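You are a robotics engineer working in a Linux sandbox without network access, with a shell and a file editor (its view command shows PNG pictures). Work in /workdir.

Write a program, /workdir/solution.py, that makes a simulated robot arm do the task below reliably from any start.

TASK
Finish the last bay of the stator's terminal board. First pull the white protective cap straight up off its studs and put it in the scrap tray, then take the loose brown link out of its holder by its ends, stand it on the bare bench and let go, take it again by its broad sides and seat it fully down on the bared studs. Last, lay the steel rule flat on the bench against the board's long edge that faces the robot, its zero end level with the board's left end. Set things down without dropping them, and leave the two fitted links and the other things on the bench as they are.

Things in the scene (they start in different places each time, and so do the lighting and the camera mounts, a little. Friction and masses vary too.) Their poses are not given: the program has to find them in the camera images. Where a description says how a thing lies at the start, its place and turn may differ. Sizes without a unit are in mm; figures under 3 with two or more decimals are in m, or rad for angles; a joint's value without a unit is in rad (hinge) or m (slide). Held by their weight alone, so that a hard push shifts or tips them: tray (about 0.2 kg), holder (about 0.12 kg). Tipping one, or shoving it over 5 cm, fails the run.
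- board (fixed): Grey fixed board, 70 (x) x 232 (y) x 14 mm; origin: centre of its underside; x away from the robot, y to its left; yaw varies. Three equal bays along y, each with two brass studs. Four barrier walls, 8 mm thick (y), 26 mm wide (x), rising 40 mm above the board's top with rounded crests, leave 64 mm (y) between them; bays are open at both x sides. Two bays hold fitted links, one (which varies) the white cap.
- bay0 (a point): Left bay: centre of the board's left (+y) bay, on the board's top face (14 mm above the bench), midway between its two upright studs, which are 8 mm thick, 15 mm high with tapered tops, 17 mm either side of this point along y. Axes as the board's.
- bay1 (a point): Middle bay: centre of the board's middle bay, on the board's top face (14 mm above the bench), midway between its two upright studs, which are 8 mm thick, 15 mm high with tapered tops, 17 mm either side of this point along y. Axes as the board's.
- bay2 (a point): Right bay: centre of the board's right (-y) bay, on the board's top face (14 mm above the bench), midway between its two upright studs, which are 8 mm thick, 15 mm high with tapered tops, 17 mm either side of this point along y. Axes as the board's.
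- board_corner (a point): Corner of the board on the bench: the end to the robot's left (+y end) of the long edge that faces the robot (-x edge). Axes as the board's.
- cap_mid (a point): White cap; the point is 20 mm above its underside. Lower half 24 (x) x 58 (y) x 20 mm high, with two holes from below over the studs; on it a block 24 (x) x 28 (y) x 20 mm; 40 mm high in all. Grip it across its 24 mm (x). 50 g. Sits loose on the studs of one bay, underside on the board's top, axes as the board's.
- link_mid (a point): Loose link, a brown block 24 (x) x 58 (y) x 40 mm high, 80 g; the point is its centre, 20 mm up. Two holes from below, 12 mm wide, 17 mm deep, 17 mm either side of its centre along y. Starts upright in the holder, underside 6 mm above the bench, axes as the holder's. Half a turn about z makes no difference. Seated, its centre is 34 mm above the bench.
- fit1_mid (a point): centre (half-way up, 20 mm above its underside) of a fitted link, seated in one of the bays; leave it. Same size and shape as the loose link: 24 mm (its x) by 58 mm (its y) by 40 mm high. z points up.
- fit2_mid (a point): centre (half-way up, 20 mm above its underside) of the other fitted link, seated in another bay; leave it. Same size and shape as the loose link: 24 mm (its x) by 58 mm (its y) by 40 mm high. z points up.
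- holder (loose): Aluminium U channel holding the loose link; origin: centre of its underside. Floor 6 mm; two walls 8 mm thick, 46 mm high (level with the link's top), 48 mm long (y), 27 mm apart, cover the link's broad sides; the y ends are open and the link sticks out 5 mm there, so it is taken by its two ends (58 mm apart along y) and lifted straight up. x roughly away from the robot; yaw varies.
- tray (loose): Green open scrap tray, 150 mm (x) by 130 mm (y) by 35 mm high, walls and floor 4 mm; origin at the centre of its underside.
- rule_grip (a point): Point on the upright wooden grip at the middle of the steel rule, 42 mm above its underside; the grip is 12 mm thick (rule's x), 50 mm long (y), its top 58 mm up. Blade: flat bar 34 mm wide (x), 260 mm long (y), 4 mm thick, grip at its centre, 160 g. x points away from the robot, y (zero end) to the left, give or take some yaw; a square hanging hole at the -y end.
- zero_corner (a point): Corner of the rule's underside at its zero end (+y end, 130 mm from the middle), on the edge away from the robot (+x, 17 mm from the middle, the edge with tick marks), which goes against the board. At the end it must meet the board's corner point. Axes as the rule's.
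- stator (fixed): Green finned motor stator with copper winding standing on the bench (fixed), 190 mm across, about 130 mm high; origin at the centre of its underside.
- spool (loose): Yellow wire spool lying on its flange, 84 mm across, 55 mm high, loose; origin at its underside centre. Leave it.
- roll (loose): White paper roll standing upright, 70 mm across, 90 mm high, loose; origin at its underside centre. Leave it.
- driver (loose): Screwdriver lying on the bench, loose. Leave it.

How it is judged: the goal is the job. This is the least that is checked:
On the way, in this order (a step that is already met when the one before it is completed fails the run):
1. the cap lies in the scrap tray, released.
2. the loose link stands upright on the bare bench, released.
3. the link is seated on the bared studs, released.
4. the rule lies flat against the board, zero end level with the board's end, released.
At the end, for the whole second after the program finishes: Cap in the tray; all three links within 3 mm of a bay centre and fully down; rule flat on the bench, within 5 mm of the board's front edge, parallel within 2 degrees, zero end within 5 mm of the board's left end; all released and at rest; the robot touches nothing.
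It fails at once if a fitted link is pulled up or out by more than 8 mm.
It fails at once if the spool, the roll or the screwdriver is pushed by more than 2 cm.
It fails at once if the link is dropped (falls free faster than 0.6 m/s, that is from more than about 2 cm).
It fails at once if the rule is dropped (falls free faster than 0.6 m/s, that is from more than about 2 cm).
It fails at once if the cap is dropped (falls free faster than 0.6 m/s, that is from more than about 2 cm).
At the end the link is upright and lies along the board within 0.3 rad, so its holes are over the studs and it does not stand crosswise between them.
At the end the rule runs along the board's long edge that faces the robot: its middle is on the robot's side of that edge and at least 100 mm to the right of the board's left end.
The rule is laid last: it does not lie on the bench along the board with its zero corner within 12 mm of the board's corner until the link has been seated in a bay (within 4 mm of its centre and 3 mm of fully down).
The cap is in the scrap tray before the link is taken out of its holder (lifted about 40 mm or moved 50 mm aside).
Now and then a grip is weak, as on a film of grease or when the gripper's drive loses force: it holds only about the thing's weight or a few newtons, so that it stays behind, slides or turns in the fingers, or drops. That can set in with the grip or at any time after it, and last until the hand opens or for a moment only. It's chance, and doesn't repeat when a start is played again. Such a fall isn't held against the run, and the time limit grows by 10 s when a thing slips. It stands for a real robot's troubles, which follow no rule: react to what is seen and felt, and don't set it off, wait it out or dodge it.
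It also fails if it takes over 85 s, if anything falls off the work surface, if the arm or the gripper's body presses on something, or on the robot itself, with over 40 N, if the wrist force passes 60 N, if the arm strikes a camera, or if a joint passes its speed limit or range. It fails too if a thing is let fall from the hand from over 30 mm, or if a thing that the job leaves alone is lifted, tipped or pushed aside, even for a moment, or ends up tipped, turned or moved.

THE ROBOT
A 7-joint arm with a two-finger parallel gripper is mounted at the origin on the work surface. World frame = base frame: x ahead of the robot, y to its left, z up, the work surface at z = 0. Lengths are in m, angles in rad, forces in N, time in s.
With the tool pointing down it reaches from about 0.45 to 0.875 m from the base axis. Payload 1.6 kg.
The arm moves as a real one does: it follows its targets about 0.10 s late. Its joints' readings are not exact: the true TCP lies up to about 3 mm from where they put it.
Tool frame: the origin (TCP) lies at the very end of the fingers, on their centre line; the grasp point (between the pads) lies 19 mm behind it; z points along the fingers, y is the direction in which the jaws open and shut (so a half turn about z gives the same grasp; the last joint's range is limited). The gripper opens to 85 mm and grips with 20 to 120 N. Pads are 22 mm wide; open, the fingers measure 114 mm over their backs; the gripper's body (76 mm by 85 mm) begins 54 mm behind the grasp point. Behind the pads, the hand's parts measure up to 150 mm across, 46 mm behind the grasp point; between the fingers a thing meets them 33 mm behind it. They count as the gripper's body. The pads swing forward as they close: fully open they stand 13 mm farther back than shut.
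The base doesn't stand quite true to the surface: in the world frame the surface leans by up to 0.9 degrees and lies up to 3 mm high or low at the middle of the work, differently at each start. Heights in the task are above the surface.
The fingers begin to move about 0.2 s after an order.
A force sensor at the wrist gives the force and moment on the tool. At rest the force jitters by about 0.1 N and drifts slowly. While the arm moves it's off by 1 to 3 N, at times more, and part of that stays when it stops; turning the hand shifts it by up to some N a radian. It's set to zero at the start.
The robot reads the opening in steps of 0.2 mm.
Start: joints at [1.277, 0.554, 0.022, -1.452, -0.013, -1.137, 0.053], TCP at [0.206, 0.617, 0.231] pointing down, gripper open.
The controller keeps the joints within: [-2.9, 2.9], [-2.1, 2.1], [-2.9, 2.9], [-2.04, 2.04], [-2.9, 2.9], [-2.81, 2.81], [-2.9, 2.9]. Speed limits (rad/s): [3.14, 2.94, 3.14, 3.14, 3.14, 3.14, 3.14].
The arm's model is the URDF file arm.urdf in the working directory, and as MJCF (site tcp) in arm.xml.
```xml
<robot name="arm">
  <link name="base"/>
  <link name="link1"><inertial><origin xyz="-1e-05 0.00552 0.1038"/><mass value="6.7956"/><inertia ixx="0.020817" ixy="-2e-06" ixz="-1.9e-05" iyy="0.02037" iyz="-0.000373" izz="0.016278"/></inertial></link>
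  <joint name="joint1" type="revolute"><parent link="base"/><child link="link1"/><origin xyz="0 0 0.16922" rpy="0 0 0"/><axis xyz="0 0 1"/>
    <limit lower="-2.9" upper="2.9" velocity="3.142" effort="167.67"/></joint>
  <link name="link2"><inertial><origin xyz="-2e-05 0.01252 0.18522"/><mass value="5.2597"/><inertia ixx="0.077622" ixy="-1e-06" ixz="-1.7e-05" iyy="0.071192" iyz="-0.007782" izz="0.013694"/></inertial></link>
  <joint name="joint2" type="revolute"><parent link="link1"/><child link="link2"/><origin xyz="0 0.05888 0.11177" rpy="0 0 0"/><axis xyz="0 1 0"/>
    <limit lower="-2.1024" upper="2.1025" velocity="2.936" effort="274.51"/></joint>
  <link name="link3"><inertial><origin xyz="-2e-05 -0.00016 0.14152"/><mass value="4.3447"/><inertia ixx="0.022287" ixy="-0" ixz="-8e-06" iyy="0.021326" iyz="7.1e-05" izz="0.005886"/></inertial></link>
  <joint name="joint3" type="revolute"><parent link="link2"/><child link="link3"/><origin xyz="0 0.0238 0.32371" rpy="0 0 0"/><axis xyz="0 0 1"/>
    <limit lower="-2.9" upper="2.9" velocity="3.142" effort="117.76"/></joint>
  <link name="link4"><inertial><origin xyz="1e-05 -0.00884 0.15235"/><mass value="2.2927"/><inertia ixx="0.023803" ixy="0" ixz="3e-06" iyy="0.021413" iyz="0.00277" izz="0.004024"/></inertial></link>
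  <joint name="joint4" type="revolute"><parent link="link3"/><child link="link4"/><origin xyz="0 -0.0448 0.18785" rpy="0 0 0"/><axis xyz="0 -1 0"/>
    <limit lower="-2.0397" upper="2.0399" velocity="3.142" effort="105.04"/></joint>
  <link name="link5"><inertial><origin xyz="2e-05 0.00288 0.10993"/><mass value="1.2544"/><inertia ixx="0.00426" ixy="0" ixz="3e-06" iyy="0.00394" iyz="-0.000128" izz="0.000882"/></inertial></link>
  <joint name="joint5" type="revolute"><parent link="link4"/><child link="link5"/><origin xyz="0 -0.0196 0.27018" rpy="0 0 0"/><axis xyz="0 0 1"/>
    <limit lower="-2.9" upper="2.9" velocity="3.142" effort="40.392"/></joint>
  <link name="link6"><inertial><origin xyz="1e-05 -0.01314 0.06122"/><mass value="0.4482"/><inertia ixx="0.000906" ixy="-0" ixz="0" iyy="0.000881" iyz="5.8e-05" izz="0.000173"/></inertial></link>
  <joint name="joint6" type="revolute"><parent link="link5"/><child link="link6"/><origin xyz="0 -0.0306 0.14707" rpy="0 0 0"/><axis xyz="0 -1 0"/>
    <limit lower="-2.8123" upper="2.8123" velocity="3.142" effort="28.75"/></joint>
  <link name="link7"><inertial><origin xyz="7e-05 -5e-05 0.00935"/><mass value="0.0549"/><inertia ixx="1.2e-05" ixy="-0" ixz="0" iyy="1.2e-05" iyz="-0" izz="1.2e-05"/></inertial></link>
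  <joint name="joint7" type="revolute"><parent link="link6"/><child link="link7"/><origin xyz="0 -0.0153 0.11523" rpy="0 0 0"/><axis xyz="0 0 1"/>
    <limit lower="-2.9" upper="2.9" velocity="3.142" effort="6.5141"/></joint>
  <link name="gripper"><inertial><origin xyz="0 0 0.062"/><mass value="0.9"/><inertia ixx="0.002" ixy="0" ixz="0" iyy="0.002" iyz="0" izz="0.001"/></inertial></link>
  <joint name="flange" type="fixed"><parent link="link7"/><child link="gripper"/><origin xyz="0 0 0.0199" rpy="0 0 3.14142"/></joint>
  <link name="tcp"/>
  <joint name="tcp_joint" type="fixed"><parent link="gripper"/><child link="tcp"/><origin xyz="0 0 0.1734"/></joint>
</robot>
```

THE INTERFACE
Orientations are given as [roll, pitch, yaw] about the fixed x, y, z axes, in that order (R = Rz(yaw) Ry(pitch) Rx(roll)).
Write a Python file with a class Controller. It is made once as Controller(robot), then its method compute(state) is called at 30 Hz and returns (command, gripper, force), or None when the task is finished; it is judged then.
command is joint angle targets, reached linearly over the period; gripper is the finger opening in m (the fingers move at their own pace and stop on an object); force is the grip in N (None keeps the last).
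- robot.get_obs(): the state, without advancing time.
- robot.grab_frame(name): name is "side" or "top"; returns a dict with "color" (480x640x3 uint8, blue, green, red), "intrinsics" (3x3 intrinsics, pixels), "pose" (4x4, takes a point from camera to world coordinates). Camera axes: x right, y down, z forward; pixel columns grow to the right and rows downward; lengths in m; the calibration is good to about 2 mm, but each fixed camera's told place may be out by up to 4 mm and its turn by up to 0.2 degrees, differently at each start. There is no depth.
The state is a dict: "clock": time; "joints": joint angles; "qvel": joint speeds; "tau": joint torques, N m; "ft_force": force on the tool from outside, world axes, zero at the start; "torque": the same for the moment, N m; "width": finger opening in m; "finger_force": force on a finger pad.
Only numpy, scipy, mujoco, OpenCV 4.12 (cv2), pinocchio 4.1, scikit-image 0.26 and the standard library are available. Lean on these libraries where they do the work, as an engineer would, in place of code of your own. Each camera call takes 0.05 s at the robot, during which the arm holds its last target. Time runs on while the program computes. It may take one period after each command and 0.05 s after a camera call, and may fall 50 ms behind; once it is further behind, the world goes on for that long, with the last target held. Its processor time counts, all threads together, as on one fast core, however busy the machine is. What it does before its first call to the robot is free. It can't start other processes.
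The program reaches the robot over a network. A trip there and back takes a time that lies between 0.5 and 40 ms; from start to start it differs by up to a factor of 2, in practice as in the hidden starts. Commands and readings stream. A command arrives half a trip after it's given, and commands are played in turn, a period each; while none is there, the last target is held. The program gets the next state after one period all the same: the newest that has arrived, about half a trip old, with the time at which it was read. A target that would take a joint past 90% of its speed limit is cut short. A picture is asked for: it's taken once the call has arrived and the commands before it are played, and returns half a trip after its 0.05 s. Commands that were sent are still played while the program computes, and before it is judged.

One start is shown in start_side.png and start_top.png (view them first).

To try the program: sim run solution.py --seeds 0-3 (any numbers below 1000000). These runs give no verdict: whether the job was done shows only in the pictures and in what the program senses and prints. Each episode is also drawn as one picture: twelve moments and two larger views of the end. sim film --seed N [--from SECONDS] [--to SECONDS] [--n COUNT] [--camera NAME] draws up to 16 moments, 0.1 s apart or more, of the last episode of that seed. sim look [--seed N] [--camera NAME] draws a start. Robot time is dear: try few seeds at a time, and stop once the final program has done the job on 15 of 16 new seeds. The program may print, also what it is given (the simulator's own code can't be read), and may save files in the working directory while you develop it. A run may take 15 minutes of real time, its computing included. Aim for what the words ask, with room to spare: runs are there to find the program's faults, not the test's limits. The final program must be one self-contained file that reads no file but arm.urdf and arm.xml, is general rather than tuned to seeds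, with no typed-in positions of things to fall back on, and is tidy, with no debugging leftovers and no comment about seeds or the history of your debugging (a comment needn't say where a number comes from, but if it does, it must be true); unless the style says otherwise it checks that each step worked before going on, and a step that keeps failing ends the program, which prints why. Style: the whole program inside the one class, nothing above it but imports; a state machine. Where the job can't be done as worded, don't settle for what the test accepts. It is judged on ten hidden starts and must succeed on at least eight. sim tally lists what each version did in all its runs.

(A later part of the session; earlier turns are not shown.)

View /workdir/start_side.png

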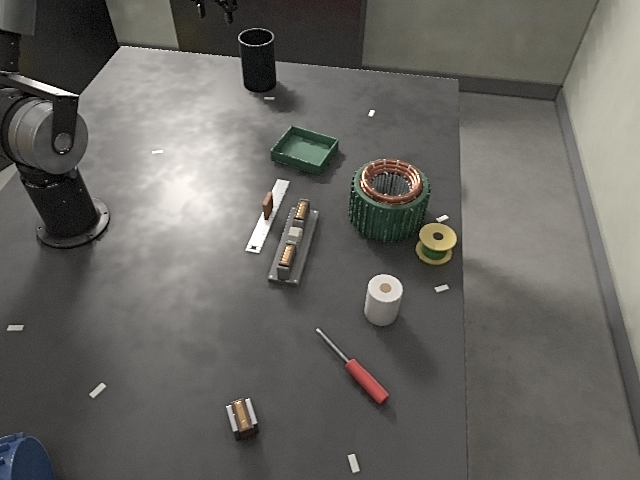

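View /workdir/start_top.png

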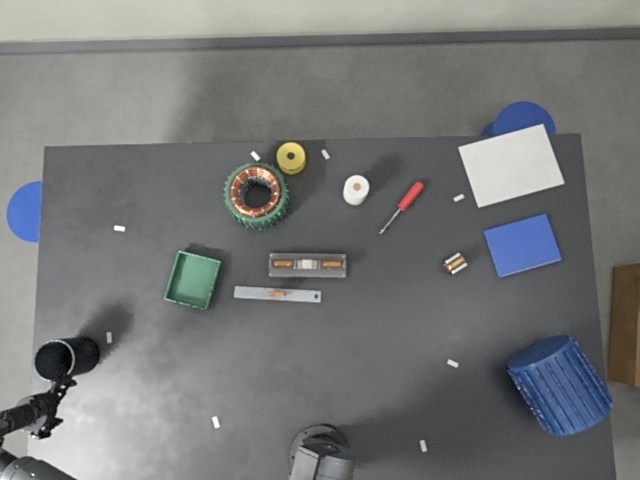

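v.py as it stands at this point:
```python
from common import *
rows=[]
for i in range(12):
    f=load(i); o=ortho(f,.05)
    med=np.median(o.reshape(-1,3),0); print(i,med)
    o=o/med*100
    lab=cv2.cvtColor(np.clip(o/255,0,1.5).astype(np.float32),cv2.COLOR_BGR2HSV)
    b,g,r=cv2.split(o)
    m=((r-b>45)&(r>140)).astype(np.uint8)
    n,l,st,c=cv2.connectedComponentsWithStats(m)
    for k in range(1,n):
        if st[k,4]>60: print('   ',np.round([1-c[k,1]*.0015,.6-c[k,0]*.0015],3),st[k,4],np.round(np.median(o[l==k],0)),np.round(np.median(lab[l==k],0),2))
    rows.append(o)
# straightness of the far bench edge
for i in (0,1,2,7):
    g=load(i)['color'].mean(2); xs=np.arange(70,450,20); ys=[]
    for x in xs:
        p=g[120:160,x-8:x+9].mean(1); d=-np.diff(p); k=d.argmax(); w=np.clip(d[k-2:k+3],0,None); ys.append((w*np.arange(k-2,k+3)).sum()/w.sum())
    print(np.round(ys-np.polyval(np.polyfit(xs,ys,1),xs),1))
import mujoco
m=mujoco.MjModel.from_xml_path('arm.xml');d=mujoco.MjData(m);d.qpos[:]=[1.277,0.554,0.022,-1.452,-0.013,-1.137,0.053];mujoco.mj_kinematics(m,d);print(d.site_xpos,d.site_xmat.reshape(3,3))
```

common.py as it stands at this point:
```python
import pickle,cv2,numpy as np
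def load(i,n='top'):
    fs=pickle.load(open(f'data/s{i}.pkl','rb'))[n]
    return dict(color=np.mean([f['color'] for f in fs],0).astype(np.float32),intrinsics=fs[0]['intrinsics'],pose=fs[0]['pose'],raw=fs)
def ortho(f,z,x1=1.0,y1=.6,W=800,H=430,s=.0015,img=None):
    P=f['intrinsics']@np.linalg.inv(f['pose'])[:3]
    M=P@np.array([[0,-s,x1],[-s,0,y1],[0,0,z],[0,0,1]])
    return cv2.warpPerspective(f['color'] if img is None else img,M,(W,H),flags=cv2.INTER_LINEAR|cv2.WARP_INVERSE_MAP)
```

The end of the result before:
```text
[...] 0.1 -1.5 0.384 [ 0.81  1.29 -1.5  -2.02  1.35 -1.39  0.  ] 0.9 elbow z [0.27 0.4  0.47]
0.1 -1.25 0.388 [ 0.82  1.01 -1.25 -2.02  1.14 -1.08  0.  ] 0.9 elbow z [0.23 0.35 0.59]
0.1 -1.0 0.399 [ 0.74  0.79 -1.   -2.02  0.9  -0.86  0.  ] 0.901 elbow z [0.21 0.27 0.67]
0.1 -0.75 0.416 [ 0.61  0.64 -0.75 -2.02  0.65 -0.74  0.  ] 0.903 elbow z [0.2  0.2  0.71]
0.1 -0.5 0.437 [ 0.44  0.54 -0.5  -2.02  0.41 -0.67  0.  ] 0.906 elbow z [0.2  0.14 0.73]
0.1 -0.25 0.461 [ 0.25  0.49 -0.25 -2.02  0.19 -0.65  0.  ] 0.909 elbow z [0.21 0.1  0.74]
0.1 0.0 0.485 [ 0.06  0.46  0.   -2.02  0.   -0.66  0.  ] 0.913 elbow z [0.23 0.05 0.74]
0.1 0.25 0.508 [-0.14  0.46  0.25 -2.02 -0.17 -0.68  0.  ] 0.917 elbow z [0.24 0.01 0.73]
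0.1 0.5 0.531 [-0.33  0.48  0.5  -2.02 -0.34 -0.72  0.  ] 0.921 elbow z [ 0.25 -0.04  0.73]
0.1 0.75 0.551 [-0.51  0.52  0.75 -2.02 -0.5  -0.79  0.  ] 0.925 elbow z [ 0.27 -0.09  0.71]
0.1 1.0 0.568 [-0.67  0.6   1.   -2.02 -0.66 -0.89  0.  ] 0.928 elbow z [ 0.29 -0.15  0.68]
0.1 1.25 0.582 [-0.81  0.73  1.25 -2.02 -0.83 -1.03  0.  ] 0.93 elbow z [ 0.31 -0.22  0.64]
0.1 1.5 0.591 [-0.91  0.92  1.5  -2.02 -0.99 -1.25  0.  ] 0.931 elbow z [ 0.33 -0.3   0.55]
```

```bash
cd /workdir; cat > v.py <<'E'
from common import *
from scipy.ndimage import map_coordinates
from scipy.optimize import minimize
def proj(f,p):
    P=f['intrinsics']@np.linalg.inv(f['pose'])[:3]; h=p@P[:,:3].T+P[:,3]; return h[...,:2]/h[...,2:]
def samp(f,g,pose,xy,z):
    c,s=np.cos(pose[2]),np.sin(pose[2]); w=np.c_[xy@np.array([[c,s],[-s,c]])+pose[:2],np.full(len(xy),z)]
    uv=proj(f,w); return map_coordinates(g,[uv[:,1],uv[:,0]],order=1)
def rect(sx,sy,e=.002):
    ys=np.linspace(-.45,.45,max(3,int(sy/.002)))*sy; xs=np.linspace(-.4,.4,max(3,int(sx/.002)))*sx
    def r(e): return np.vstack([np.c_[np.full(len(ys),s*(sx/2+e)),ys] for s in(1,-1)]+[np.c_[xs,np.full(len(xs),s*(sy/2+e))] for s in (1,-1)])
    return r(-e),r(e)
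for n in('top','side'):
  for i,p0 in ((0,[.622,-.244,-.5]),(1,[.526,-.353,0]),(6,[.422,-.331,0]),(9,[.603,-.397,-.4])):
    f=load(i,n); g=f['color'].mean(2)
    def cost(v):
        a,b=rect(v[3]/1e3,v[4]/1e3,.0012); p=np.array([v[0]/1e3,v[1]/1e3,v[2]/30]); return -(samp(f,g,p,a,.046)-samp(f,g,p,b,.046)).mean()
    best=min((minimize(cost,[p0[0]*1e3+dx,p0[1]*1e3+dy,p0[2]*30,13,50],method='Powell',bounds=[(p0[0]*1e3-12,p0[0]*1e3+12),(p0[1]*1e3-16,p0[1]*1e3+16),(-30,30),(9,18),(44,56)]) for dx in(-4,0,4) for dy in (-6,0,6)),key=lambda r:r.fun)
    print(n,i,best.x.round(1),round(best.fun))
E
python v.py
```

```text
top 0 [ 622.4 -244.8  -15.6   12.    50.4] -34
top 1 [ 526.6 -352.8    1.3   11.5   44. ] -27
top 6 [ 4.225e+02 -3.321e+02  3.000e-01  1.100e+01  5.160e+01] -38
top 9 [ 603.3 -399.3  -12.9   11.5   53.1] -27
side 0 [ 617.7 -244.8  -15.4   12.    50.3] -82
side 1 [ 532.  -362.6    1.7   13.1   48.6] -67
side 6 [ 4.237e+02 -3.246e+02 -3.000e-01  1.120e+01  5.000e+01] -63
side 9 [ 596.4 -397.9  -13.1   11.6   50.7] -51
```

```bash
cd /workdir; cat > solution.py <<'E'
import cv2
import mujoco
import numpy as np
from scipy.ndimage import map_coordinates
from scipy.optimize import minimize
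from scipy.spatial.transform import Rotation


class Controller:
    """Finishes the terminal board: cap to the tray, link on the studs, rule to the board.

    A state machine. Each state is a generator that yields once per control period and
    returns the name of the next state. A pose on the bench is (x, y, yaw).
    """

    DT = 1 / 30
    SWIVEL = -0.9        # joint 3: with the elbow swung out, the hand reaches close to the base
    GRIP = 20.0          # a light grip lets a part slide before the wrist is overloaded
    CARRY_Z = 0.10       # TCP height that clears the board, the holder and the rule
    HIGH_Z = 0.17        # TCP height that clears everything
    CREEP = 0.012        # speed at which contact is made
    MAX_TRIES = 4

    BOARD_TOP = 0.014
    BAY_PITCH = 0.072
    PART_HEIGHT = 0.040  # link and cap
    HOLDER_FLOOR = 0.006
    PART_GRASP = 0.015   # TCP above the underside of a link or the cap
    RULE_GRASP = 0.028   # TCP above the underside of the rule

    # Faces that are brighter than their surroundings: (x, y, height, size in x, size in y).
    STRIP = [(0, 0, 0.040, 0.012, 0.050)]
    HOLDER_WALLS = [(0.0175, 0, 0.046, 0.008, 0.048), (-0.0175, 0, 0.046, 0.008, 0.048)]
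    BLADE = [(0, 0, 0.004, 0.034, 0.260)]
    PLATE = [(0, 0, 0.014, 0.070, 0.232)]

    class Stop(Exception):
        """The job cannot go on."""

    def __init__(self, robot):
        self.robot = robot
        self.model = mujoco.MjModel.from_xml_path("arm.xml")
        self.data = mujoco.MjData(self.model)
        self.states = {
            "survey": self.survey,
            "take_cap": self.take_cap,
            "bin_cap": self.bin_cap,
            "check_cap": self.check_cap,
            "take_link_ends": self.take_link_ends,
            "stand_link": self.stand_link,
            "check_link": self.check_link,
            "take_link_sides": self.take_link_sides,
            "seat_link": self.seat_link,
            "take_rule": self.take_rule,
            "lay_rule": self.lay_rule,
            "check_rule": self.check_rule,
        }
        self.state = "survey"
        self.steps = self.survey()
        self.tries = {}
        self.obs = None
        self.q = None                # commanded joints, TCP position, hand yaw and opening
        self.pos = None
        self.yaw = 0.0
        self.opening = 0.085
        self.held = None             # opening measured on the part in the hand
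        self.bias = np.zeros(2)      # where the arm finds a thing, less where the top camera sees it

    def compute(self, state):
        self.obs = state
        if self.q is None:
            self.q = np.array(state["joints"])
            self.pos, rot = self.forward(self.q)
            self.yaw = np.arctan2(rot[1, 1], rot[0, 1])
            self.swivel = self.q[2]
        while self.state != "done":
            try:
                next(self.steps)
                return self.q.copy(), self.opening, self.GRIP
            except StopIteration as result:
                self.enter(result.value)
            except self.Stop as why:
                print(f"Stopped in {self.state}: {why}")
                return None
        return None

    def enter(self, name):
        self.state = name
        self.say(name)
        if name != "done":
            self.steps = self.states[name]()

    def say(self, text):
        print(f"{self.obs['clock']:5.1f} s  {text}")

    def attempt(self, what):
        self.tries[what] = self.tries.get(what, 0) + 1
        if self.tries[what] > self.MAX_TRIES:
            raise self.Stop(f"could not {what} in {self.MAX_TRIES} tries")

    # ------------------------------------------------------------------ states

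    def survey(self):
        self.attempt("make out the scene")
        view = self.look("top")
        self.stator = self.find_stator(view)
        self.tray = self.find_tray(view)
        self.rule = self.find_rule(view)
        found = self.find_board(view, self.find_links(view, self.PART_HEIGHT + self.BOARD_TOP))
        if self.tray is None or self.rule is None or found is None:
            yield from self.wait(0.2)
            return "survey"
        self.board, self.bay, self.fitted, loose = found
        self.link = self.fit(view, self.raised(self.STRIP, self.HOLDER_FLOOR) + self.HOLDER_WALLS, loose)[0]
        self.link_z = self.HOLDER_FLOOR
        self.holder = self.link.copy()
        self.cap, self.cap_z = self.bay.copy(), self.BOARD_TOP
        self.first_view = view
        self.spot = self.find_spot(view)
        self.stood = False
        return "take_cap"

    def take_cap(self):
        self.attempt("take the cap")
        on_studs = self.cap_z > 0
        self.opening = 0.054 if on_studs else 0.075
        yield from self.travel(self.aim(self.cap), self.CARRY_Z)
        if (yield from self.reach_down(self.cap_z + self.PART_GRASP)):
            if (yield from self.grasp(0.020, 0.044, yielding=on_studs)):
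                if on_studs:
                    yield from self.centre_on_studs()
                if (yield from self.lift()):
                    return "bin_cap"
        yield from self.release()
        return "check_cap"

    def bin_cap(self):
        if (yield from self.travel(self.aim(self.tray), self.CARRY_Z)):
            yield from self.set_down(0.004 + self.PART_GRASP, self.slack(self.cap, self.tray))
        yield from self.release()
        return "check_cap"

    def check_cap(self):
        self.opening = 0.085
        yield from self.travel(self.aim(self.link, across=True), self.CARRY_Z)
        view = self.look("top")
        cap = self.find_cap(view)
        if cap is None:
            yield from self.stand_back(0.4)
            view = self.look("top")
            cap = self.find_cap(view)
        if cap is None:
            raise self.Stop("the cap is nowhere to be seen")
        tray = self.find_tray(view)
        if tray is not None:
            self.tray = tray
        if np.all(np.abs(self.local(self.tray, cap)) < 0.055):
            return "take_link_ends"
        if np.linalg.norm(self.local(self.bay, cap)) < 0.012:
            self.cap, self.cap_z = self.bay.copy(), self.BOARD_TOP
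        else:
            self.cap, self.cap_z = cap, 0.0
        return "take_cap"

    def take_link_ends(self):
        self.attempt("take the link by its ends")
        self.opening = 0.085
        yield from self.travel(self.aim(self.link, across=True), self.CARRY_Z)
        if (yield from self.reach_down(self.link_z + self.PART_GRASP)):
            if (yield from self.grasp(0.054, 0.062)) and (yield from self.lift()):
                return "stand_link"
        yield from self.release()
        return "check_link"

    def stand_link(self):
        if (yield from self.travel(self.aim(self.spot, across=True), self.CARRY_Z)):
            yield from self.set_down(self.PART_GRASP, self.slack(self.link, self.spot))
            self.stood = self.holding()
            self.stood_at = self.tcp()[:2]
        yield from self.release()
        return "check_link"

    def check_link(self):
        """Finds the loose link, wherever it is, and picks the step that is due."""
        yield from self.stand_back(self.pos[1])
        view = self.look("top")
        link = self.find_loose_link(view)
        if link is None:
            raise self.Stop("no upright link to be seen")
        self.link = link
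        if np.all(np.abs(self.local(self.bay, link)) < (0.02, 0.03)):
            rise = self.link_rise(view)
            self.say(f"link stands {1e3 * rise:.1f} mm above the fitted ones")
            if abs(rise) < 0.003 and np.linalg.norm(self.local(self.bay, link)) < 0.004:
                return "take_rule"
            self.link_z = self.BOARD_TOP + np.clip(rise, 0, 0.04)
            return "take_link_sides"
        in_holder = np.all(np.abs(self.local(self.holder, link)) < (0.012, 0.03))
        self.link_z = self.HOLDER_FLOOR if in_holder else 0.0
        if in_holder or not self.stood:
            return "take_link_ends"
        if self.stood_at is not None:
            # The jaws centred the link along the board, which ties the camera to the arm.
            along = self.axes(self.spot[2])[1]
            self.bias += along * (along @ (self.stood_at - link[:2] - self.bias))
            self.stood_at = None
        return "take_link_sides"

    def take_link_sides(self):
        self.attempt("take the link by its sides")
        self.opening = 0.050
        yield from self.travel(self.aim(self.link), self.CARRY_Z)
        if (yield from self.reach_down(self.link_z + self.PART_GRASP)):
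            if (yield from self.grasp(0.020, 0.028, yielding=self.link_z > 0)) and (yield from self.lift()):
                return "seat_link"
        yield from self.release()
        return "check_link"

    def seat_link(self):
        seat_z = self.BOARD_TOP + self.PART_GRASP
        slack = self.slack(self.link, self.bay)
        target = self.aim(self.bay)
        if not (yield from self.travel(target, self.CARRY_Z)):
            yield from self.release()
            return "check_link"
        yield from self.move([*target[:2], seat_z + self.PART_HEIGHT + slack + 0.003])
        search = [(0, 0.003), (0, -0.003), (0.003, 0), (-0.003, 0), (0, 0.006), (0, -0.006)]
        for offset in search:
            push = yield from self.set_down(seat_z, slack, top_speed=0.025)
            if not self.holding() or self.tcp()[2] < seat_z + 0.007:
                yield from self.release()
                return "check_link"
            self.say(f"link blocked {1e3 * (self.tcp()[2] - seat_z):.0f} mm above its seat")
            yield from self.move(self.pos + (0, 0, 0.004))
            sideways = np.linalg.norm(push[:2])
            if sideways > 0.3 * push[2]:
                xy = self.pos[:2] + 0.002 * push[:2] / sideways
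            else:
                xy = self.placed(target, *offset)[:2]
            yield from self.move([*xy, self.pos[2]])
        # The link has probably shifted in the fingers: stand it down and take it afresh.
        if (yield from self.lift()) and (yield from self.travel(self.aim(self.spot), self.CARRY_Z)):
            yield from self.set_down(self.PART_GRASP, slack)
        yield from self.release()
        return "check_link"

    def take_rule(self):
        self.attempt("take the rule")
        self.opening = 0.038
        yield from self.travel(self.aim(self.rule), self.CARRY_Z)
        if (yield from self.reach_down(self.RULE_GRASP)):
            if (yield from self.grasp(0.009, 0.016)) and (yield from self.lift()):
                return "lay_rule"
        yield from self.release()
        return "check_rule"

    def lay_rule(self):
        gap = 0.006
        goal = self.rule_goal()
        if (yield from self.travel(self.aim(self.placed(goal, -gap, 0)), self.CARRY_Z)):
            yield from self.set_down(self.RULE_GRASP, self.slack(self.rule, goal))
        if self.holding():
            toward = np.r_[self.axes(goal[2])[0], 0]
            yield from self.move(self.tcp() + (0, 0, 0.002))
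            yield from self.feel(toward, gap + 0.005)
            yield from self.move(self.pos - 0.0005 * toward)
            yield from self.feel(np.array([0, 0, -1.0]), 0.005)
        yield from self.release()
        return "check_rule"

    def check_rule(self):
        yield from self.stand_back(max(self.pos[1], self.board[1]) + 0.12)
        rule = self.find_rule(self.look("top"))
        if rule is None:
            raise self.Stop("the rule is nowhere to be seen")
        self.rule = rule
        off = self.local(self.rule_goal(), rule)
        turn = self.half_turn(rule[2] - self.board[2])
        self.say(f"rule off by {1e3 * off[0]:.1f} mm across, {1e3 * off[1]:.1f} mm along, {np.degrees(turn):.1f} deg")
        if np.all(np.abs(off) < 0.003) and abs(turn) < np.radians(1.2):
            return "done"
        return "take_rule"

    # ---------------------------------------------------------------- geometry

    @staticmethod
    def axes(yaw):
        """Rows: the x and the y axis of a thing."""
        return np.array([[np.cos(yaw), np.sin(yaw)], [-np.sin(yaw), np.cos(yaw)]])

    @staticmethod
    def half_turn(angle):
        return (angle + np.pi / 2) % np.pi - np.pi / 2

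    def local(self, pose, point):
        return self.axes(pose[2]) @ (point[:2] - pose[:2])

    def placed(self, pose, x, y):
        return np.r_[pose[:2] + np.array([x, y]) @ self.axes(pose[2]), pose[2]]

    def rule_goal(self):
        return self.placed(self.board, -0.035 - 0.017, 0.116 - 0.130)

    @staticmethod
    def slack(start, end):
        """How far the leaning bench may differ in height between two places."""
        return 0.003 + 0.016 * np.linalg.norm(start[:2] - end[:2])

    def aim(self, pose, across=False):
        """Hand pose with the jaws along a seen thing's x axis, or along its y axis if across."""
        xy = pose[:2] + self.bias
        easy = np.arctan2(xy[1], xy[0]) - np.pi / 2 + self.SWIVEL    # last joint near mid-range
        return np.r_[xy, easy + self.half_turn(pose[2] + across * np.pi / 2 - easy)]

    # ------------------------------------------------------------------ motion

    def forward(self, q):
        self.data.qpos[:] = q
        mujoco.mj_kinematics(self.model, self.data)
        return self.data.site_xpos[0].copy(), self.data.site_xmat[0].reshape(3, 3).copy()

    def tcp(self):
        return self.forward(self.obs["joints"])[0]

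    def command(self, pos):
        """Sets the joint targets for a TCP position, the hand pointing down at its current yaw."""
        goal = Rotation.from_euler("xz", [np.pi, self.yaw + np.pi / 2])
        q, jac, free = self.q.copy(), np.zeros((6, 7)), [0, 1, 3, 4, 5, 6]
        q[2] = self.swivel
        for _ in range(4):
            at, rot = self.forward(q)
            mujoco.mj_comPos(self.model, self.data)
            mujoco.mj_jacSite(self.model, self.data, jac[:3], jac[3:], 0)
            error = np.r_[pos - at, (goal * Rotation.from_matrix(rot).inv()).as_rotvec()]
            q[free] += np.linalg.solve(jac[:, free], error)
        if np.linalg.norm(error) > 1e-3 or np.any(np.abs(q) > self.model.jnt_range[:, 1] - 0.005):
            raise self.Stop(f"{np.round(pos, 3)} is out of reach")
        self.q, self.pos = q, np.array(pos, float)

    def wait(self, seconds):
        for _ in range(round(seconds / self.DT)):
            yield

    def ramp(self, seconds):
        """Minimum-jerk progress from 0 to 1, one value a period."""
        t = np.linspace(0, 1, int(np.ceil(seconds / self.DT)) + 1)[1:]
        return t ** 3 * (10 - 15 * t + 6 * t ** 2)

    def move(self, pos, pace=1.0):
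        start, way = self.pos, np.asarray(pos) - self.pos
        for u in self.ramp(max(0.15, pace * 1.9 * np.sqrt(np.linalg.norm(way)))):
            self.command(start + u * way)
            yield

    def travel(self, target, z):
        """Swings the hand over to a pose, above the stator if near it. False if the load is lost."""
        ends = np.array([self.pos[:2], target[:2]])
        radius, bearing = np.linalg.norm(ends, axis=1), np.arctan2(ends[:, 1], ends[:, 0])
        yaw, swivel = (self.yaw, target[2]), (self.swivel, self.SWIVEL)

        def blend(pair, u):
            return pair[0] + (pair[1] - pair[0]) * u

        def path(u):
            return blend(radius, u) * np.array([np.cos(blend(bearing, u)), np.sin(blend(bearing, u))])

        line = path(np.linspace(0, 1, 30)).T
        near_stator = np.linalg.norm(line - self.stator, axis=1).min() < 0.095 + 0.075
        cruise = self.HIGH_Z if near_stator else z
        if self.pos[2] < cruise - 0.001 and near_stator:
            yield from self.move([*self.pos[:2], cruise])
        height = (self.pos[2], cruise)
        if self.pos[2] > self.HIGH_Z + 0.001:
            height = (self.pos[2], self.HIGH_Z)
        length = np.linalg.norm(np.diff(line, axis=0), axis=1).sum()
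        pace = 2.4 if self.held else 1.9
        turning = abs(yaw[1] - yaw[0]) + abs(bearing[1] - bearing[0]) + abs(swivel[1] - swivel[0])
        seconds = max(0.1, pace * np.sqrt(length + abs(height[1] - height[0])), 0.85 * turning)
        for u in self.ramp(seconds):
            self.yaw, self.swivel = blend(yaw, u), blend(swivel, u)
            self.command([*path(u), blend(height, u)])
            yield
        if self.pos[2] > z + 0.001:
            yield from self.move([*self.pos[:2], z])
        yield from self.wait(0.2)
        return self.holding()

    def stand_back(self, y):
        """Takes the arm to the left of y, so that the top camera sees the bench right of it."""
        y = min(y + 0.17, 0.58)
        x = np.sqrt(max(0.52 ** 2 - y ** 2, 0.36 ** 2))
        easy = np.arctan2(y, x) - np.pi / 2 + self.SWIVEL
        yield from self.travel(np.array([x, y, np.clip(self.yaw, easy - 1.5, easy + 1.5)]), self.CARRY_Z + 0.02)

    def feel(self, direction, distance, speed=None, limit=3.0):
        """Moves until it meets resistance. Returns the force met, or None after the whole distance.

        speed, if given, is a function of the distance still to go.
        """
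        yield from self.wait(0.1)
        start, rest, gone, wary = self.pos, self.obs["ft_force"].copy(), 0.0, speed is None
        overrun = 0.0
        while overrun < 0.2:
            rate = self.CREEP if wary else speed(distance - gone)
            if -(self.obs["ft_force"] - rest) @ direction > limit + 30 * (rate - self.CREEP):
                # The arm lags its target, so the target is pulled back to just past the contact.
                gone = min(gone, (self.tcp() - start) @ direction + 0.0003)
                self.command(start + gone * direction)
                yield from self.wait(0.27)
                push = self.obs["ft_force"] - rest
                if -push @ direction > 0.7 * limit:
                    return push
                wary = True
                continue
            if gone >= distance:
                overrun += self.DT
            gone = min(distance, gone + rate * self.DT)
            self.command(start + gone * direction)
            yield
        return None

    def reach_down(self, z):
        """Lowers the open hand around a thing. False if the fingers land on something early."""
        total = self.pos[2] - z

        def speed(left):
            return min(0.13, 0.03 + 5 * (total - left), 0.02 + 3.5 * left)

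        yield from self.feel(np.array([0, 0, -1.0]), total, speed, limit=4.0)
        if self.pos[2] > z + 0.001:
            yield from self.move(self.pos + (0, 0, 0.003))
        return self.pos[2] < z + 0.012

    def set_down(self, z, slack, top_speed=0.12):
        """Lowers the held thing until it bears on what is below, which is expected at TCP height z."""
        depth = slack + 0.002
        total = self.pos[2] - z + depth

        def speed(left):
            return max(self.CREEP, min(top_speed, 0.03 + 5 * (total - left), 3.0 * (left - depth - slack + 0.003)))

        return (yield from self.feel(np.array([0, 0, -1.0]), total, speed, limit=4.0))

    def grasp(self, least, most, yielding=False):
        """Closes the fingers; True if they hold something of a width between least and most.

        A thing that cannot slide to the middle is closed on slowly, the hand yielding to it.
        """
        jaw = np.r_[self.axes(self.yaw)[0], 0]
        rest = self.obs["ft_force"].copy()
        rate, widths = (0.03 if yielding else 0.08), []
        while len(widths) < 12 or np.ptp(widths[-5:]) > 0.0003:
            self.opening = max(0.0, self.opening - rate * self.DT)
            push = (self.obs["ft_force"] - rest) @ jaw
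            if yielding and abs(push) > 2:
                self.command(self.pos + jaw * np.clip(0.001 * push, -0.015, 0.015) * self.DT)
            widths.append(self.obs["width"])
            yield
        self.opening = 0.0
        yield from self.wait(0.1)
        if not least < self.obs["width"] < most:
            self.say(f"the fingers closed to {1e3 * self.obs['width']:.1f} mm, which does not fit")
            return False
        self.held = self.obs["width"]
        return True

    def holding(self):
        return self.held is not None and self.obs["width"] > self.held - 0.005

    def centre_on_studs(self):
        """Feels the cap's play on its studs; the middle of it is the board's centre line."""
        jaw = np.r_[self.axes(self.bay[2])[0], 0]
        start, stops = self.pos, []
        for sign, distance in ((1, 0.006), (-1, 0.010)):
            if (yield from self.feel(sign * jaw, distance)) is None:
                yield from self.move(start)
                return
            stops.append(self.tcp())
            yield from self.move(self.pos - sign * 0.0015 * jaw)
            yield from self.wait(0.1)
        middle = np.mean(stops, axis=0)
        self.bias = jaw[:2] * (jaw[:2] @ (middle[:2] - self.bay[:2]))
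        yield from self.move(self.pos + jaw * (jaw @ (middle - self.pos)))

    def lift(self):
        """Lifts straight up. False if the thing stays behind."""
        yield from self.move([*self.pos[:2], self.CARRY_Z], pace=1.6)
        yield from self.wait(0.1)
        return self.holding()

    def release(self):
        """Opens the fingers clear of the thing and lifts the hand off it."""
        if self.held is not None and not self.holding():
            self.say("the thing slipped out of the fingers")
        self.opening = min(0.085, max(self.obs["width"], self.held or 0) + 0.018)
        self.held = None
        for _ in range(30):
            if self.obs["width"] > self.opening - 0.003:
                break
            yield
        yield from self.move([*self.pos[:2], max(self.pos[2], self.CARRY_Z)])

    # ------------------------------------------------------------------ vision

    def look(self, name):
        """A view: the camera matrix and the picture, scaled so that the bench is grey at 100."""
        frames = [self.robot.grab_frame(name) for _ in range(2)]
        view = {"camera": frames[0]["intrinsics"] @ np.linalg.inv(frames[0]["pose"])[:3],
                "image": (frames[0]["color"].astype(np.float32) + frames[1]["color"]) / 2}
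        bench = np.median(self.plan(view, 0.0, 0.02).reshape(-1, 3), axis=0)
        view["image"] *= (100 / bench).astype(np.float32)
        view["bright"] = view["image"][..., 1:].mean(axis=2)
        return view

    @staticmethod
    def grid(cell):
        """Maps (column, row, 1) of a plan to (x, y) over the part of the bench within reach."""
        return np.array([[0, -cell, 0.96], [-cell, 0, 0.62]])

    def plan(self, view, z, cell=0.002):
        """The picture as a map of the level plane at height z."""
        warp = view["camera"] @ np.vstack([self.grid(cell), [0, 0, z], [0, 0, 1]])
        size = (round(1.24 / cell), round(0.64 / cell))
        return cv2.warpPerspective(view["image"], warp, size, flags=cv2.INTER_LINEAR | cv2.WARP_INVERSE_MAP,
                                   borderMode=cv2.BORDER_REPLICATE)

    def blobs(self, mask, least, most, cell=0.002):
        """The points (x, y) of each patch of a plan's mask whose area in mm2 is in range."""
        _, labels, stats, _ = cv2.connectedComponentsWithStats(mask.astype(np.uint8))
        for label, (left, top, width, height, area) in enumerate(stats):
            if label and least < area * (1e3 * cell) ** 2 < most:
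                rows, columns = np.nonzero(labels[top:top + height, left:left + width] == label)
                yield np.c_[columns + left, rows + top, np.ones(area)] @ self.grid(cell).T

    def blob_pose(self, points):
        """Centre of a patch, with the y axis along its length."""
        short = np.linalg.eigh(np.cov(points.T))[1][:, 0]
        return np.r_[points.mean(axis=0), self.half_turn(np.arctan2(short[1], short[0]))]

    def sample(self, view, pose, points):
        """Brightness at points given in the frame of a thing."""
        world = np.c_[points[:, :2] @ self.axes(pose[2]) + pose[:2], points[:, 2], np.ones(len(points))]
        u, v, w = view["camera"] @ world.T
        return map_coordinates(view["bright"], [v / w, u / w], order=1, mode="nearest")

    @staticmethod
    def raised(faces, z, y=0.0):
        return [(fx, fy + y, fz + z, sx, sy) for fx, fy, fz, sx, sy in faces]

    @staticmethod
    def outline(faces, grow):
        points = []
        for x, y, z, sx, sy in faces:
            for side in (-1, 1):
                points += [(x + side * (sx / 2 + grow), y + t * sy, z) for t in np.linspace(-0.45, 0.45, int(sy / 0.002))]
                points += [(x + t * sx, y + side * (sy / 2 + grow), z) for t in np.linspace(-0.35, 0.35, int(sx / 0.001))]
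        return np.array(points)

    def contrast(self, view, faces, width=0.002):
        """Function of a pose: how much brighter it is just inside the faces' edges than just outside."""
        points = np.vstack([self.outline(faces, -width), self.outline(faces, width)])

        def score(pose):
            inside, outside = self.sample(view, pose, points).reshape(2, -1)
            return np.mean(inside - outside)

        return score

    def fit(self, view, faces, pose):
        """Lays the faces' edges on those in the picture, from a rough pose. Returns pose and contrast."""
        length = max(2 * abs(face[1]) + face[4] for face in faces)
        unit = np.array([0.001, 0.001, 0.002 / length])
        score = self.contrast(view, faces)
        best = minimize(lambda step: -score(pose + step * unit), np.zeros(3), method="Nelder-Mead",
                        options={"initial_simplex": 1.5 * np.eye(4, 3), "xatol": 0.05, "fatol": 0.05})
        return pose + best.x * unit, -best.fun

    def find_stator(self, view):
        blue, green, red = cv2.split(self.plan(view, 0.125))
        copper = cv2.morphologyEx(((red - blue > 35) & (red - green > 22) & (green - blue > 8)).astype(np.uint8),
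                                  cv2.MORPH_CLOSE, np.ones((5, 5)))
        ring = max(self.blobs(copper, 3000, 30000), key=len, default=None)
        if ring is None:
            raise self.Stop("the stator is nowhere to be seen")
        return np.array(cv2.minEnclosingCircle(ring.astype(np.float32))[0])

    def find_tray(self, view):
        blue, green, red = cv2.split(self.plan(view, 0.02))
        mask = (green > 1.12 * red + 3) & (green > blue)
        rows, columns = np.indices(mask.shape)
        x, y = np.tensordot(self.grid(0.002), [columns, rows, np.ones(mask.shape)], 1)
        mask &= np.hypot(x - self.stator[0], y - self.stator[1]) > 0.1
        mask = cv2.morphologyEx(mask.astype(np.uint8), cv2.MORPH_OPEN, np.ones((9, 9)))
        points = max(self.blobs(mask, 12000, 28000), key=len, default=None)
        if points is None:
            return None
        centre, _, angle = cv2.minAreaRect(points.astype(np.float32))
        return np.r_[centre, self.half_turn(2 * np.radians(angle)) / 2]

    def find_rule(self, view):
        """The rule: a wooden grip in the middle of a long bright blade."""
        blue, _, red = cv2.split(self.plan(view, 0.05))
        score, best, most = self.contrast(view, self.BLADE, 0.004), None, 12.0
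        for points in self.blobs((red - blue > 28) & (red > 125), 200, 1600):
            rough = self.blob_pose(points)
            if np.linalg.norm(rough[:2] - self.stator) > 0.1:
                for turn in np.linspace(-0.3, 0.3, 21):
                    pose = rough + (0, 0, turn)
                    if score(pose) > most:
                        best, most = pose, score(pose)
        if best is None:
            return None
        pose, contrast = self.fit(view, self.BLADE, best)
        return pose if contrast > 25 else None

    def find_links(self, view, top):
        """Upright links, by the brass strip on their tops, taken to be at height top."""
        blue, green, red = cv2.split(self.plan(view, top))
        brass = (red - blue > 40) & (red > 135) & (green - blue > 0.45 * (red - blue))
        links = []
        for points in self.blobs(brass, 300, 1300):
            rough = self.blob_pose(points)
            if np.linalg.norm(rough[:2] - self.stator) > 0.1:
                pose, contrast = self.fit(view, self.raised(self.STRIP, top - self.PART_HEIGHT), rough)
                if contrast > 18:
                    links.append(pose)
        return links

    def find_board(self, view, links):
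        """Returns the board, the capped bay, the fitted links' places along the board, and the loose link."""
        if len(links) != 3:
            return None
        loose = max(links, key=lambda link: sum(np.linalg.norm(link[:2] - other[:2]) for other in links) if False else
                    -abs(0) + 0) if False else None
        pairs = [(links[i - 1], links[i - 2], links[i]) for i in range(3)]
        right, left, loose = min(pairs, key=lambda p: abs(self.local(p[0], p[1])[0]) + abs(self.local(p[1], p[0])[0])
                                 + 0.2 * np.linalg.norm(p[0][:2] - p[1][:2]))
        if right[1] > left[1]:
            right, left = left, right
        span = left[:2] - right[:2]
        middle = np.r_[(left[:2] + right[:2]) / 2, np.arctan2(-span[0], span[1])]
        bays = np.linalg.norm(span) / self.BAY_PITCH
        if abs(bays - 2) < 0.1:
            board, capped = middle, 0
        elif abs(bays - 1) < 0.1:
            top = self.BOARD_TOP + self.PART_HEIGHT
            capped = max((-1, 1), key=lambda side: self.sample(view, middle, self.outline(
                [(0, side * 1.5 * self.BAY_PITCH, top, 0.012, 0.014)], 0)).mean())
            board = self.placed(middle, 0, capped * self.BAY_PITCH / 2)
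        else:
            return None
        fitted = [bay * self.BAY_PITCH for bay in (-1, 0, 1) if bay != capped]
        strips = [face for y in fitted for face in self.raised(self.STRIP, self.BOARD_TOP, y)]
        board = self.fit(view, self.PLATE + strips, board)[0]
        return board, self.placed(board, 0, capped * self.BAY_PITCH), fitted, loose

    def find_loose_link(self, view):
        for link in self.find_links(view, self.PART_HEIGHT):
            if all(np.linalg.norm(self.local(self.board, link) - (0, y)) > 0.02 for y in self.fitted):
                on_board = np.all(np.abs(self.local(self.board, link)) < (0.035, 0.116))
                return self.fit(view, self.raised(self.STRIP, on_board * self.BOARD_TOP), link)[0]
        return None

    def link_rise(self, top_view):
        """Height of the link in the bay over the fitted ones, from its shift in the slanting side view."""
        view = self.look("side")
        strip = self.raised(self.STRIP, self.BOARD_TOP)
        fitted = [face for y in self.fitted for face in self.raised(self.STRIP, self.BOARD_TOP, y)]
        score = self.contrast(view, fitted)
        shifts = np.arange(-0.015, 0.016, 0.003)
        rough = max((self.board + (dx, dy, 0) for dx in shifts for dy in shifts), key=score)
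        shift = self.fit(view, fitted, rough)[0] - self.board
        link = np.r_[self.link[:2] + shift[:2], self.link[2]]
        rises = np.arange(-0.005, 0.045, 0.0005)
        return max(rises, key=lambda rise: self.contrast(view, self.raised(strip, rise))(link))

    def find_cap(self, view):
        """The cap: still in its bay, or else a white patch that was not there at the start."""
        top = self.BOARD_TOP + self.PART_HEIGHT
        crown = self.outline([(0, 0, top, 0.012, 0.014)], 0)
        if self.sample(view, self.bay, crown).mean() > 0.85 * self.sample(self.first_view, self.bay, crown).mean():
            return self.bay.copy()
        now, before = self.plan(view, 0.024), self.plan(self.first_view, 0.024)
        red, blue = now[..., 2], now[..., 0]
        white = (now.min(axis=2) > 135) & (red > blue + 3) & (red < blue + 40) & (red > before[..., 2] + 30)
        points = max(self.blobs(white, 400, 2800), key=len, default=None)
        return None if points is None else self.blob_pose(points)

    def find_spot(self, view):
        """A bare place near the bay with room for the hand, where the link is to stand."""
        cell = 0.004
        plan = cv2.GaussianBlur(self.plan(view, 0.0, cell), (0, 0), 0.8)
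        grey = plan.mean(axis=2)
        edges = np.hypot(cv2.Sobel(grey, cv2.CV_32F, 1, 0), cv2.Sobel(grey, cv2.CV_32F, 0, 1)) / 8 > 7
        taken = edges | (np.ptp(plan, axis=2) > 18)
        room = cv2.distanceTransform((~taken).astype(np.uint8), cv2.DIST_L2, 5) * cell
        rows, columns = np.indices(room.shape)
        places = np.c_[columns.ravel(), rows.ravel(), np.ones(room.size)] @ self.grid(cell).T
        on_board = np.abs((places - self.board[:2]) @ self.axes(self.board[2]).T) - (0.035, 0.116)
        room = np.minimum(room.ravel(), np.linalg.norm(np.maximum(on_board, 0), axis=1))
        radius = np.linalg.norm(places, axis=1)
        cost = np.linalg.norm(places - self.bay[:2], axis=1) + 0.5 * np.linalg.norm(places - self.holder[:2], axis=1)
        cost += 10 * np.maximum(0.075 - room, 0)
        cost[(room < 0.05) | (radius < 0.45) | (radius > 0.82)] = np.inf
        if np.isinf(cost.min()):
            raise self.Stop("there is no bare place to stand the link")
        return np.r_[places[cost.argmin()], self.board[2]]
E
python - <<'E'
s=open('/workdir/solution.py').read()
a=s.index("        loose = max(links, key=lambda link: sum"); b=s.index("        pairs = [")
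open('/workdir/solution.py','w').write(s[:a]+s[b:])
E
cat > offline.py <<'E'
import pickle,cv2,numpy as np,time,sys
from solution import Controller
np.set_printoptions(precision=1,suppress=True,linewidth=200)
class R:
    def __init__(s,d): s.d=d; s.k=0
    def grab_frame(s,n): s.k+=1; return s.d[n][s.k%4]
ims=[]
for i in range(12):
    d=pickle.load(open(f'data/s{i}.pkl','rb')); c=Controller(R(d)); c.obs=d['st']
    t=time.process_time()
    try: next(c.survey()); print(i,'FAILED'); continue
    except StopIteration: pass
    t=time.process_time()-t
    v=c.first_view; U=np.array([1e3,1e3,57.3])
    L=c.find_links(v,.054)
    onb=[np.r_[c.local(c.board,l)*1e3,(l[2]-c.board[2])*57.3] for l in L if np.linalg.norm(c.local(c.board,l))<.1]
    pl,ct=c.fit(v,c.PLATE,c.board)
    st,cs=c.fit(v,c.raised(c.STRIP,.006),c.link)
    print(i,round(t,2),'board',c.board*U,'links',*onb,'plate',(pl-c.board)*U,round(ct),'strip-holder',(st-c.link)*U,round(cs),'rule',c.rule*U,round(c.fit(v,c.BLADE,c.rule)[1]))
    c.fitted=c.fitted; r=[]
    for y in c.fitted:
        c.link=c.fit(v,c.raised(c.STRIP,.014),c.placed(c.board,0,y))[0]; r.append(c.link_rise(v)*1e3)
    print('      rise',np.array(r))
    im=np.clip(c.plan(v,0.02),0,255).astype(np.uint8).copy()
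    def px(p): return (int(round((.62-p[1])/.002)),int(round((.96-p[0])/.002)))
    for p,sx,sy in ((c.board,.07,.232),(c.bay,.024,.058),(c.tray,.15,.13),(c.rule,.034,.26),(c.holder,.043,.058),(c.spot,.024,.058)):
        cv2.polylines(im,[np.array([px(c.placed(p,a*sx/2,b*sy/2)) for a,b in((1,1),(1,-1),(-1,-1),(-1,1))])],True,(0,0,255))
    cv2.circle(im,px(c.stator),47,(0,0,255)); ims.append(im)
cv2.imwrite('/tmp/a.png',np.vstack([np.hstack(ims[i*3:i*3+3]) for i in range(4)]))
E
OMP_NUM_THREADS=1 python offline.py
```

View /tmp/a.png

```text
0 0.1 board [527.1 -22.3  -8.5] links [ 0.2 71.6  0. ] [  0.  -71.4   1.5] plate [-0.1 -0.1 -0. ] 46 strip-holder [-0.2 -0.2 -0.2] 52 rule [439.3  74.3  -8.5] 58
      rise [-0.5  0.5]
1 0.09 board [518.7 139.7   8. ] links [  0.6 -72.6  -0.6] [ 0.9 -0.7 -0.3] plate [-0.6  0.4 -0.3] 37 strip-holder [ 0.1 -0.2 -0.3] 41 rule [ 440.6 -131.6    6.3] 63
      rise [18.   0.5]
2 0.09 board [706.5  12.2  -7.3] links [-0.2 72.7  0.9] [ -0.  -71.7   1. ] plate [ 0.  -0.1  0. ] 51 strip-holder [-0.2 -0.4  0.5] 55 rule [449.9  -9.2   4. ] 55
      rise [-0. -1.]
3 0.08 board [610.4  40.1   1.3] links [-0.2 72.6  1.5] [0.2 1.2 0.2] plate [-0.  -0.2 -0. ] 45 strip-holder [-0.7 -0.7  1.1] 41 rule [519.4  19.7   3.6] 56
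      rise [-1.   3.5]
4 0.08 board [664.9 -66.3  -7.3] links [ 0.1  0.9 -0.3] [  0.1 -70.8   0.5] plate [-0.1 -0.4 -0. ] 43 strip-holder [-0.1  0.3  0.4] 46 rule [515.3 -94.2   9.9] 57
      rise [-0.5 -0. ]
5 0.09 board [627.3 -21.2  -3.8] links [-0.1 72.4 -0.8] [ -0.4 -71.1  -0.1] plate [ 0.1 -0.2  0. ] 41 strip-holder [-0.3 -0.4  0.3] 56 rule [526.  -29.5  -0.1] 49
      rise [-2.5 -0. ]
6 FAILED
7 0.09 board [524.4 126.8  -4.7] links [-0.2 71.2  0.9] [-0.1 -1.2 -0.4] plate [ 0.1  0.6 -0.1] 42 strip-holder [-0.2 -0.3 -0.1] 49 rule [ 411.8 -147.4   -7. ] 61
      rise [1. 2.]
8 0.1 board [533.3  91.4   4.9] links [  0.1 -73.2   1. ] [-0.  72.7  0.2] plate [0. 0. 0.] 46 strip-holder [-0.1  0.5 -0.3] 43 rule [433.8 -42.7  -8.4] 64
      rise [ 5.5 -1. ]
9 0.09 board [557.   44.9   4.7] links [ -0.1 -71.7   0.2] [ 0.   0.7 -1.8] plate [ 0.1 -0.2  0. ] 42 strip-holder [-0.  -0.2 -0.9] 43 rule [443.1   8.2  -0.5] 59
      rise [-0.5 -1. ]
10 0.09 board [613.5  41.   -6.2] links [ 0.3 71.9 -0.1] [  0.5 -71.5  -0.4] plate [-0.2 -0.1  0. ] 37 strip-holder [ 0.1 -0.1  0.5] 56 rule [472.4  12.9   2.5] 56
      rise [-0.5  1.5]
11 0.1 board [532.6 -88.5  -8. ] links [-0.1 73.4  0.2] [-0.1  2.4  1. ] plate [ 0.  -0.4 -0.1] 48 strip-holder [0.1 0.5 1.3] 45 rule [ 425.7 -140.4    9.2] 66
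      rise [-2. -2.]
Traceback (most recent call last):
  File "/workdir/offline.py", line 29, in <module>
    cv2.imwrite('/tmp/a.png',np.vstack([np.hstack(ims[i*3:i*3+3]) for i in range(4)]))
                             ~~~~~~~~~^^^^^^^^^^^^^^^^^^^^^^^^^^^^^^^^^^^^^^^^^^^^^^^
ValueError: all the input array dimensions except for the concatenation axis must match exactly, but along dimension 1, the array at index 0 has size 1860 and the array at index 3 has size 1240
```

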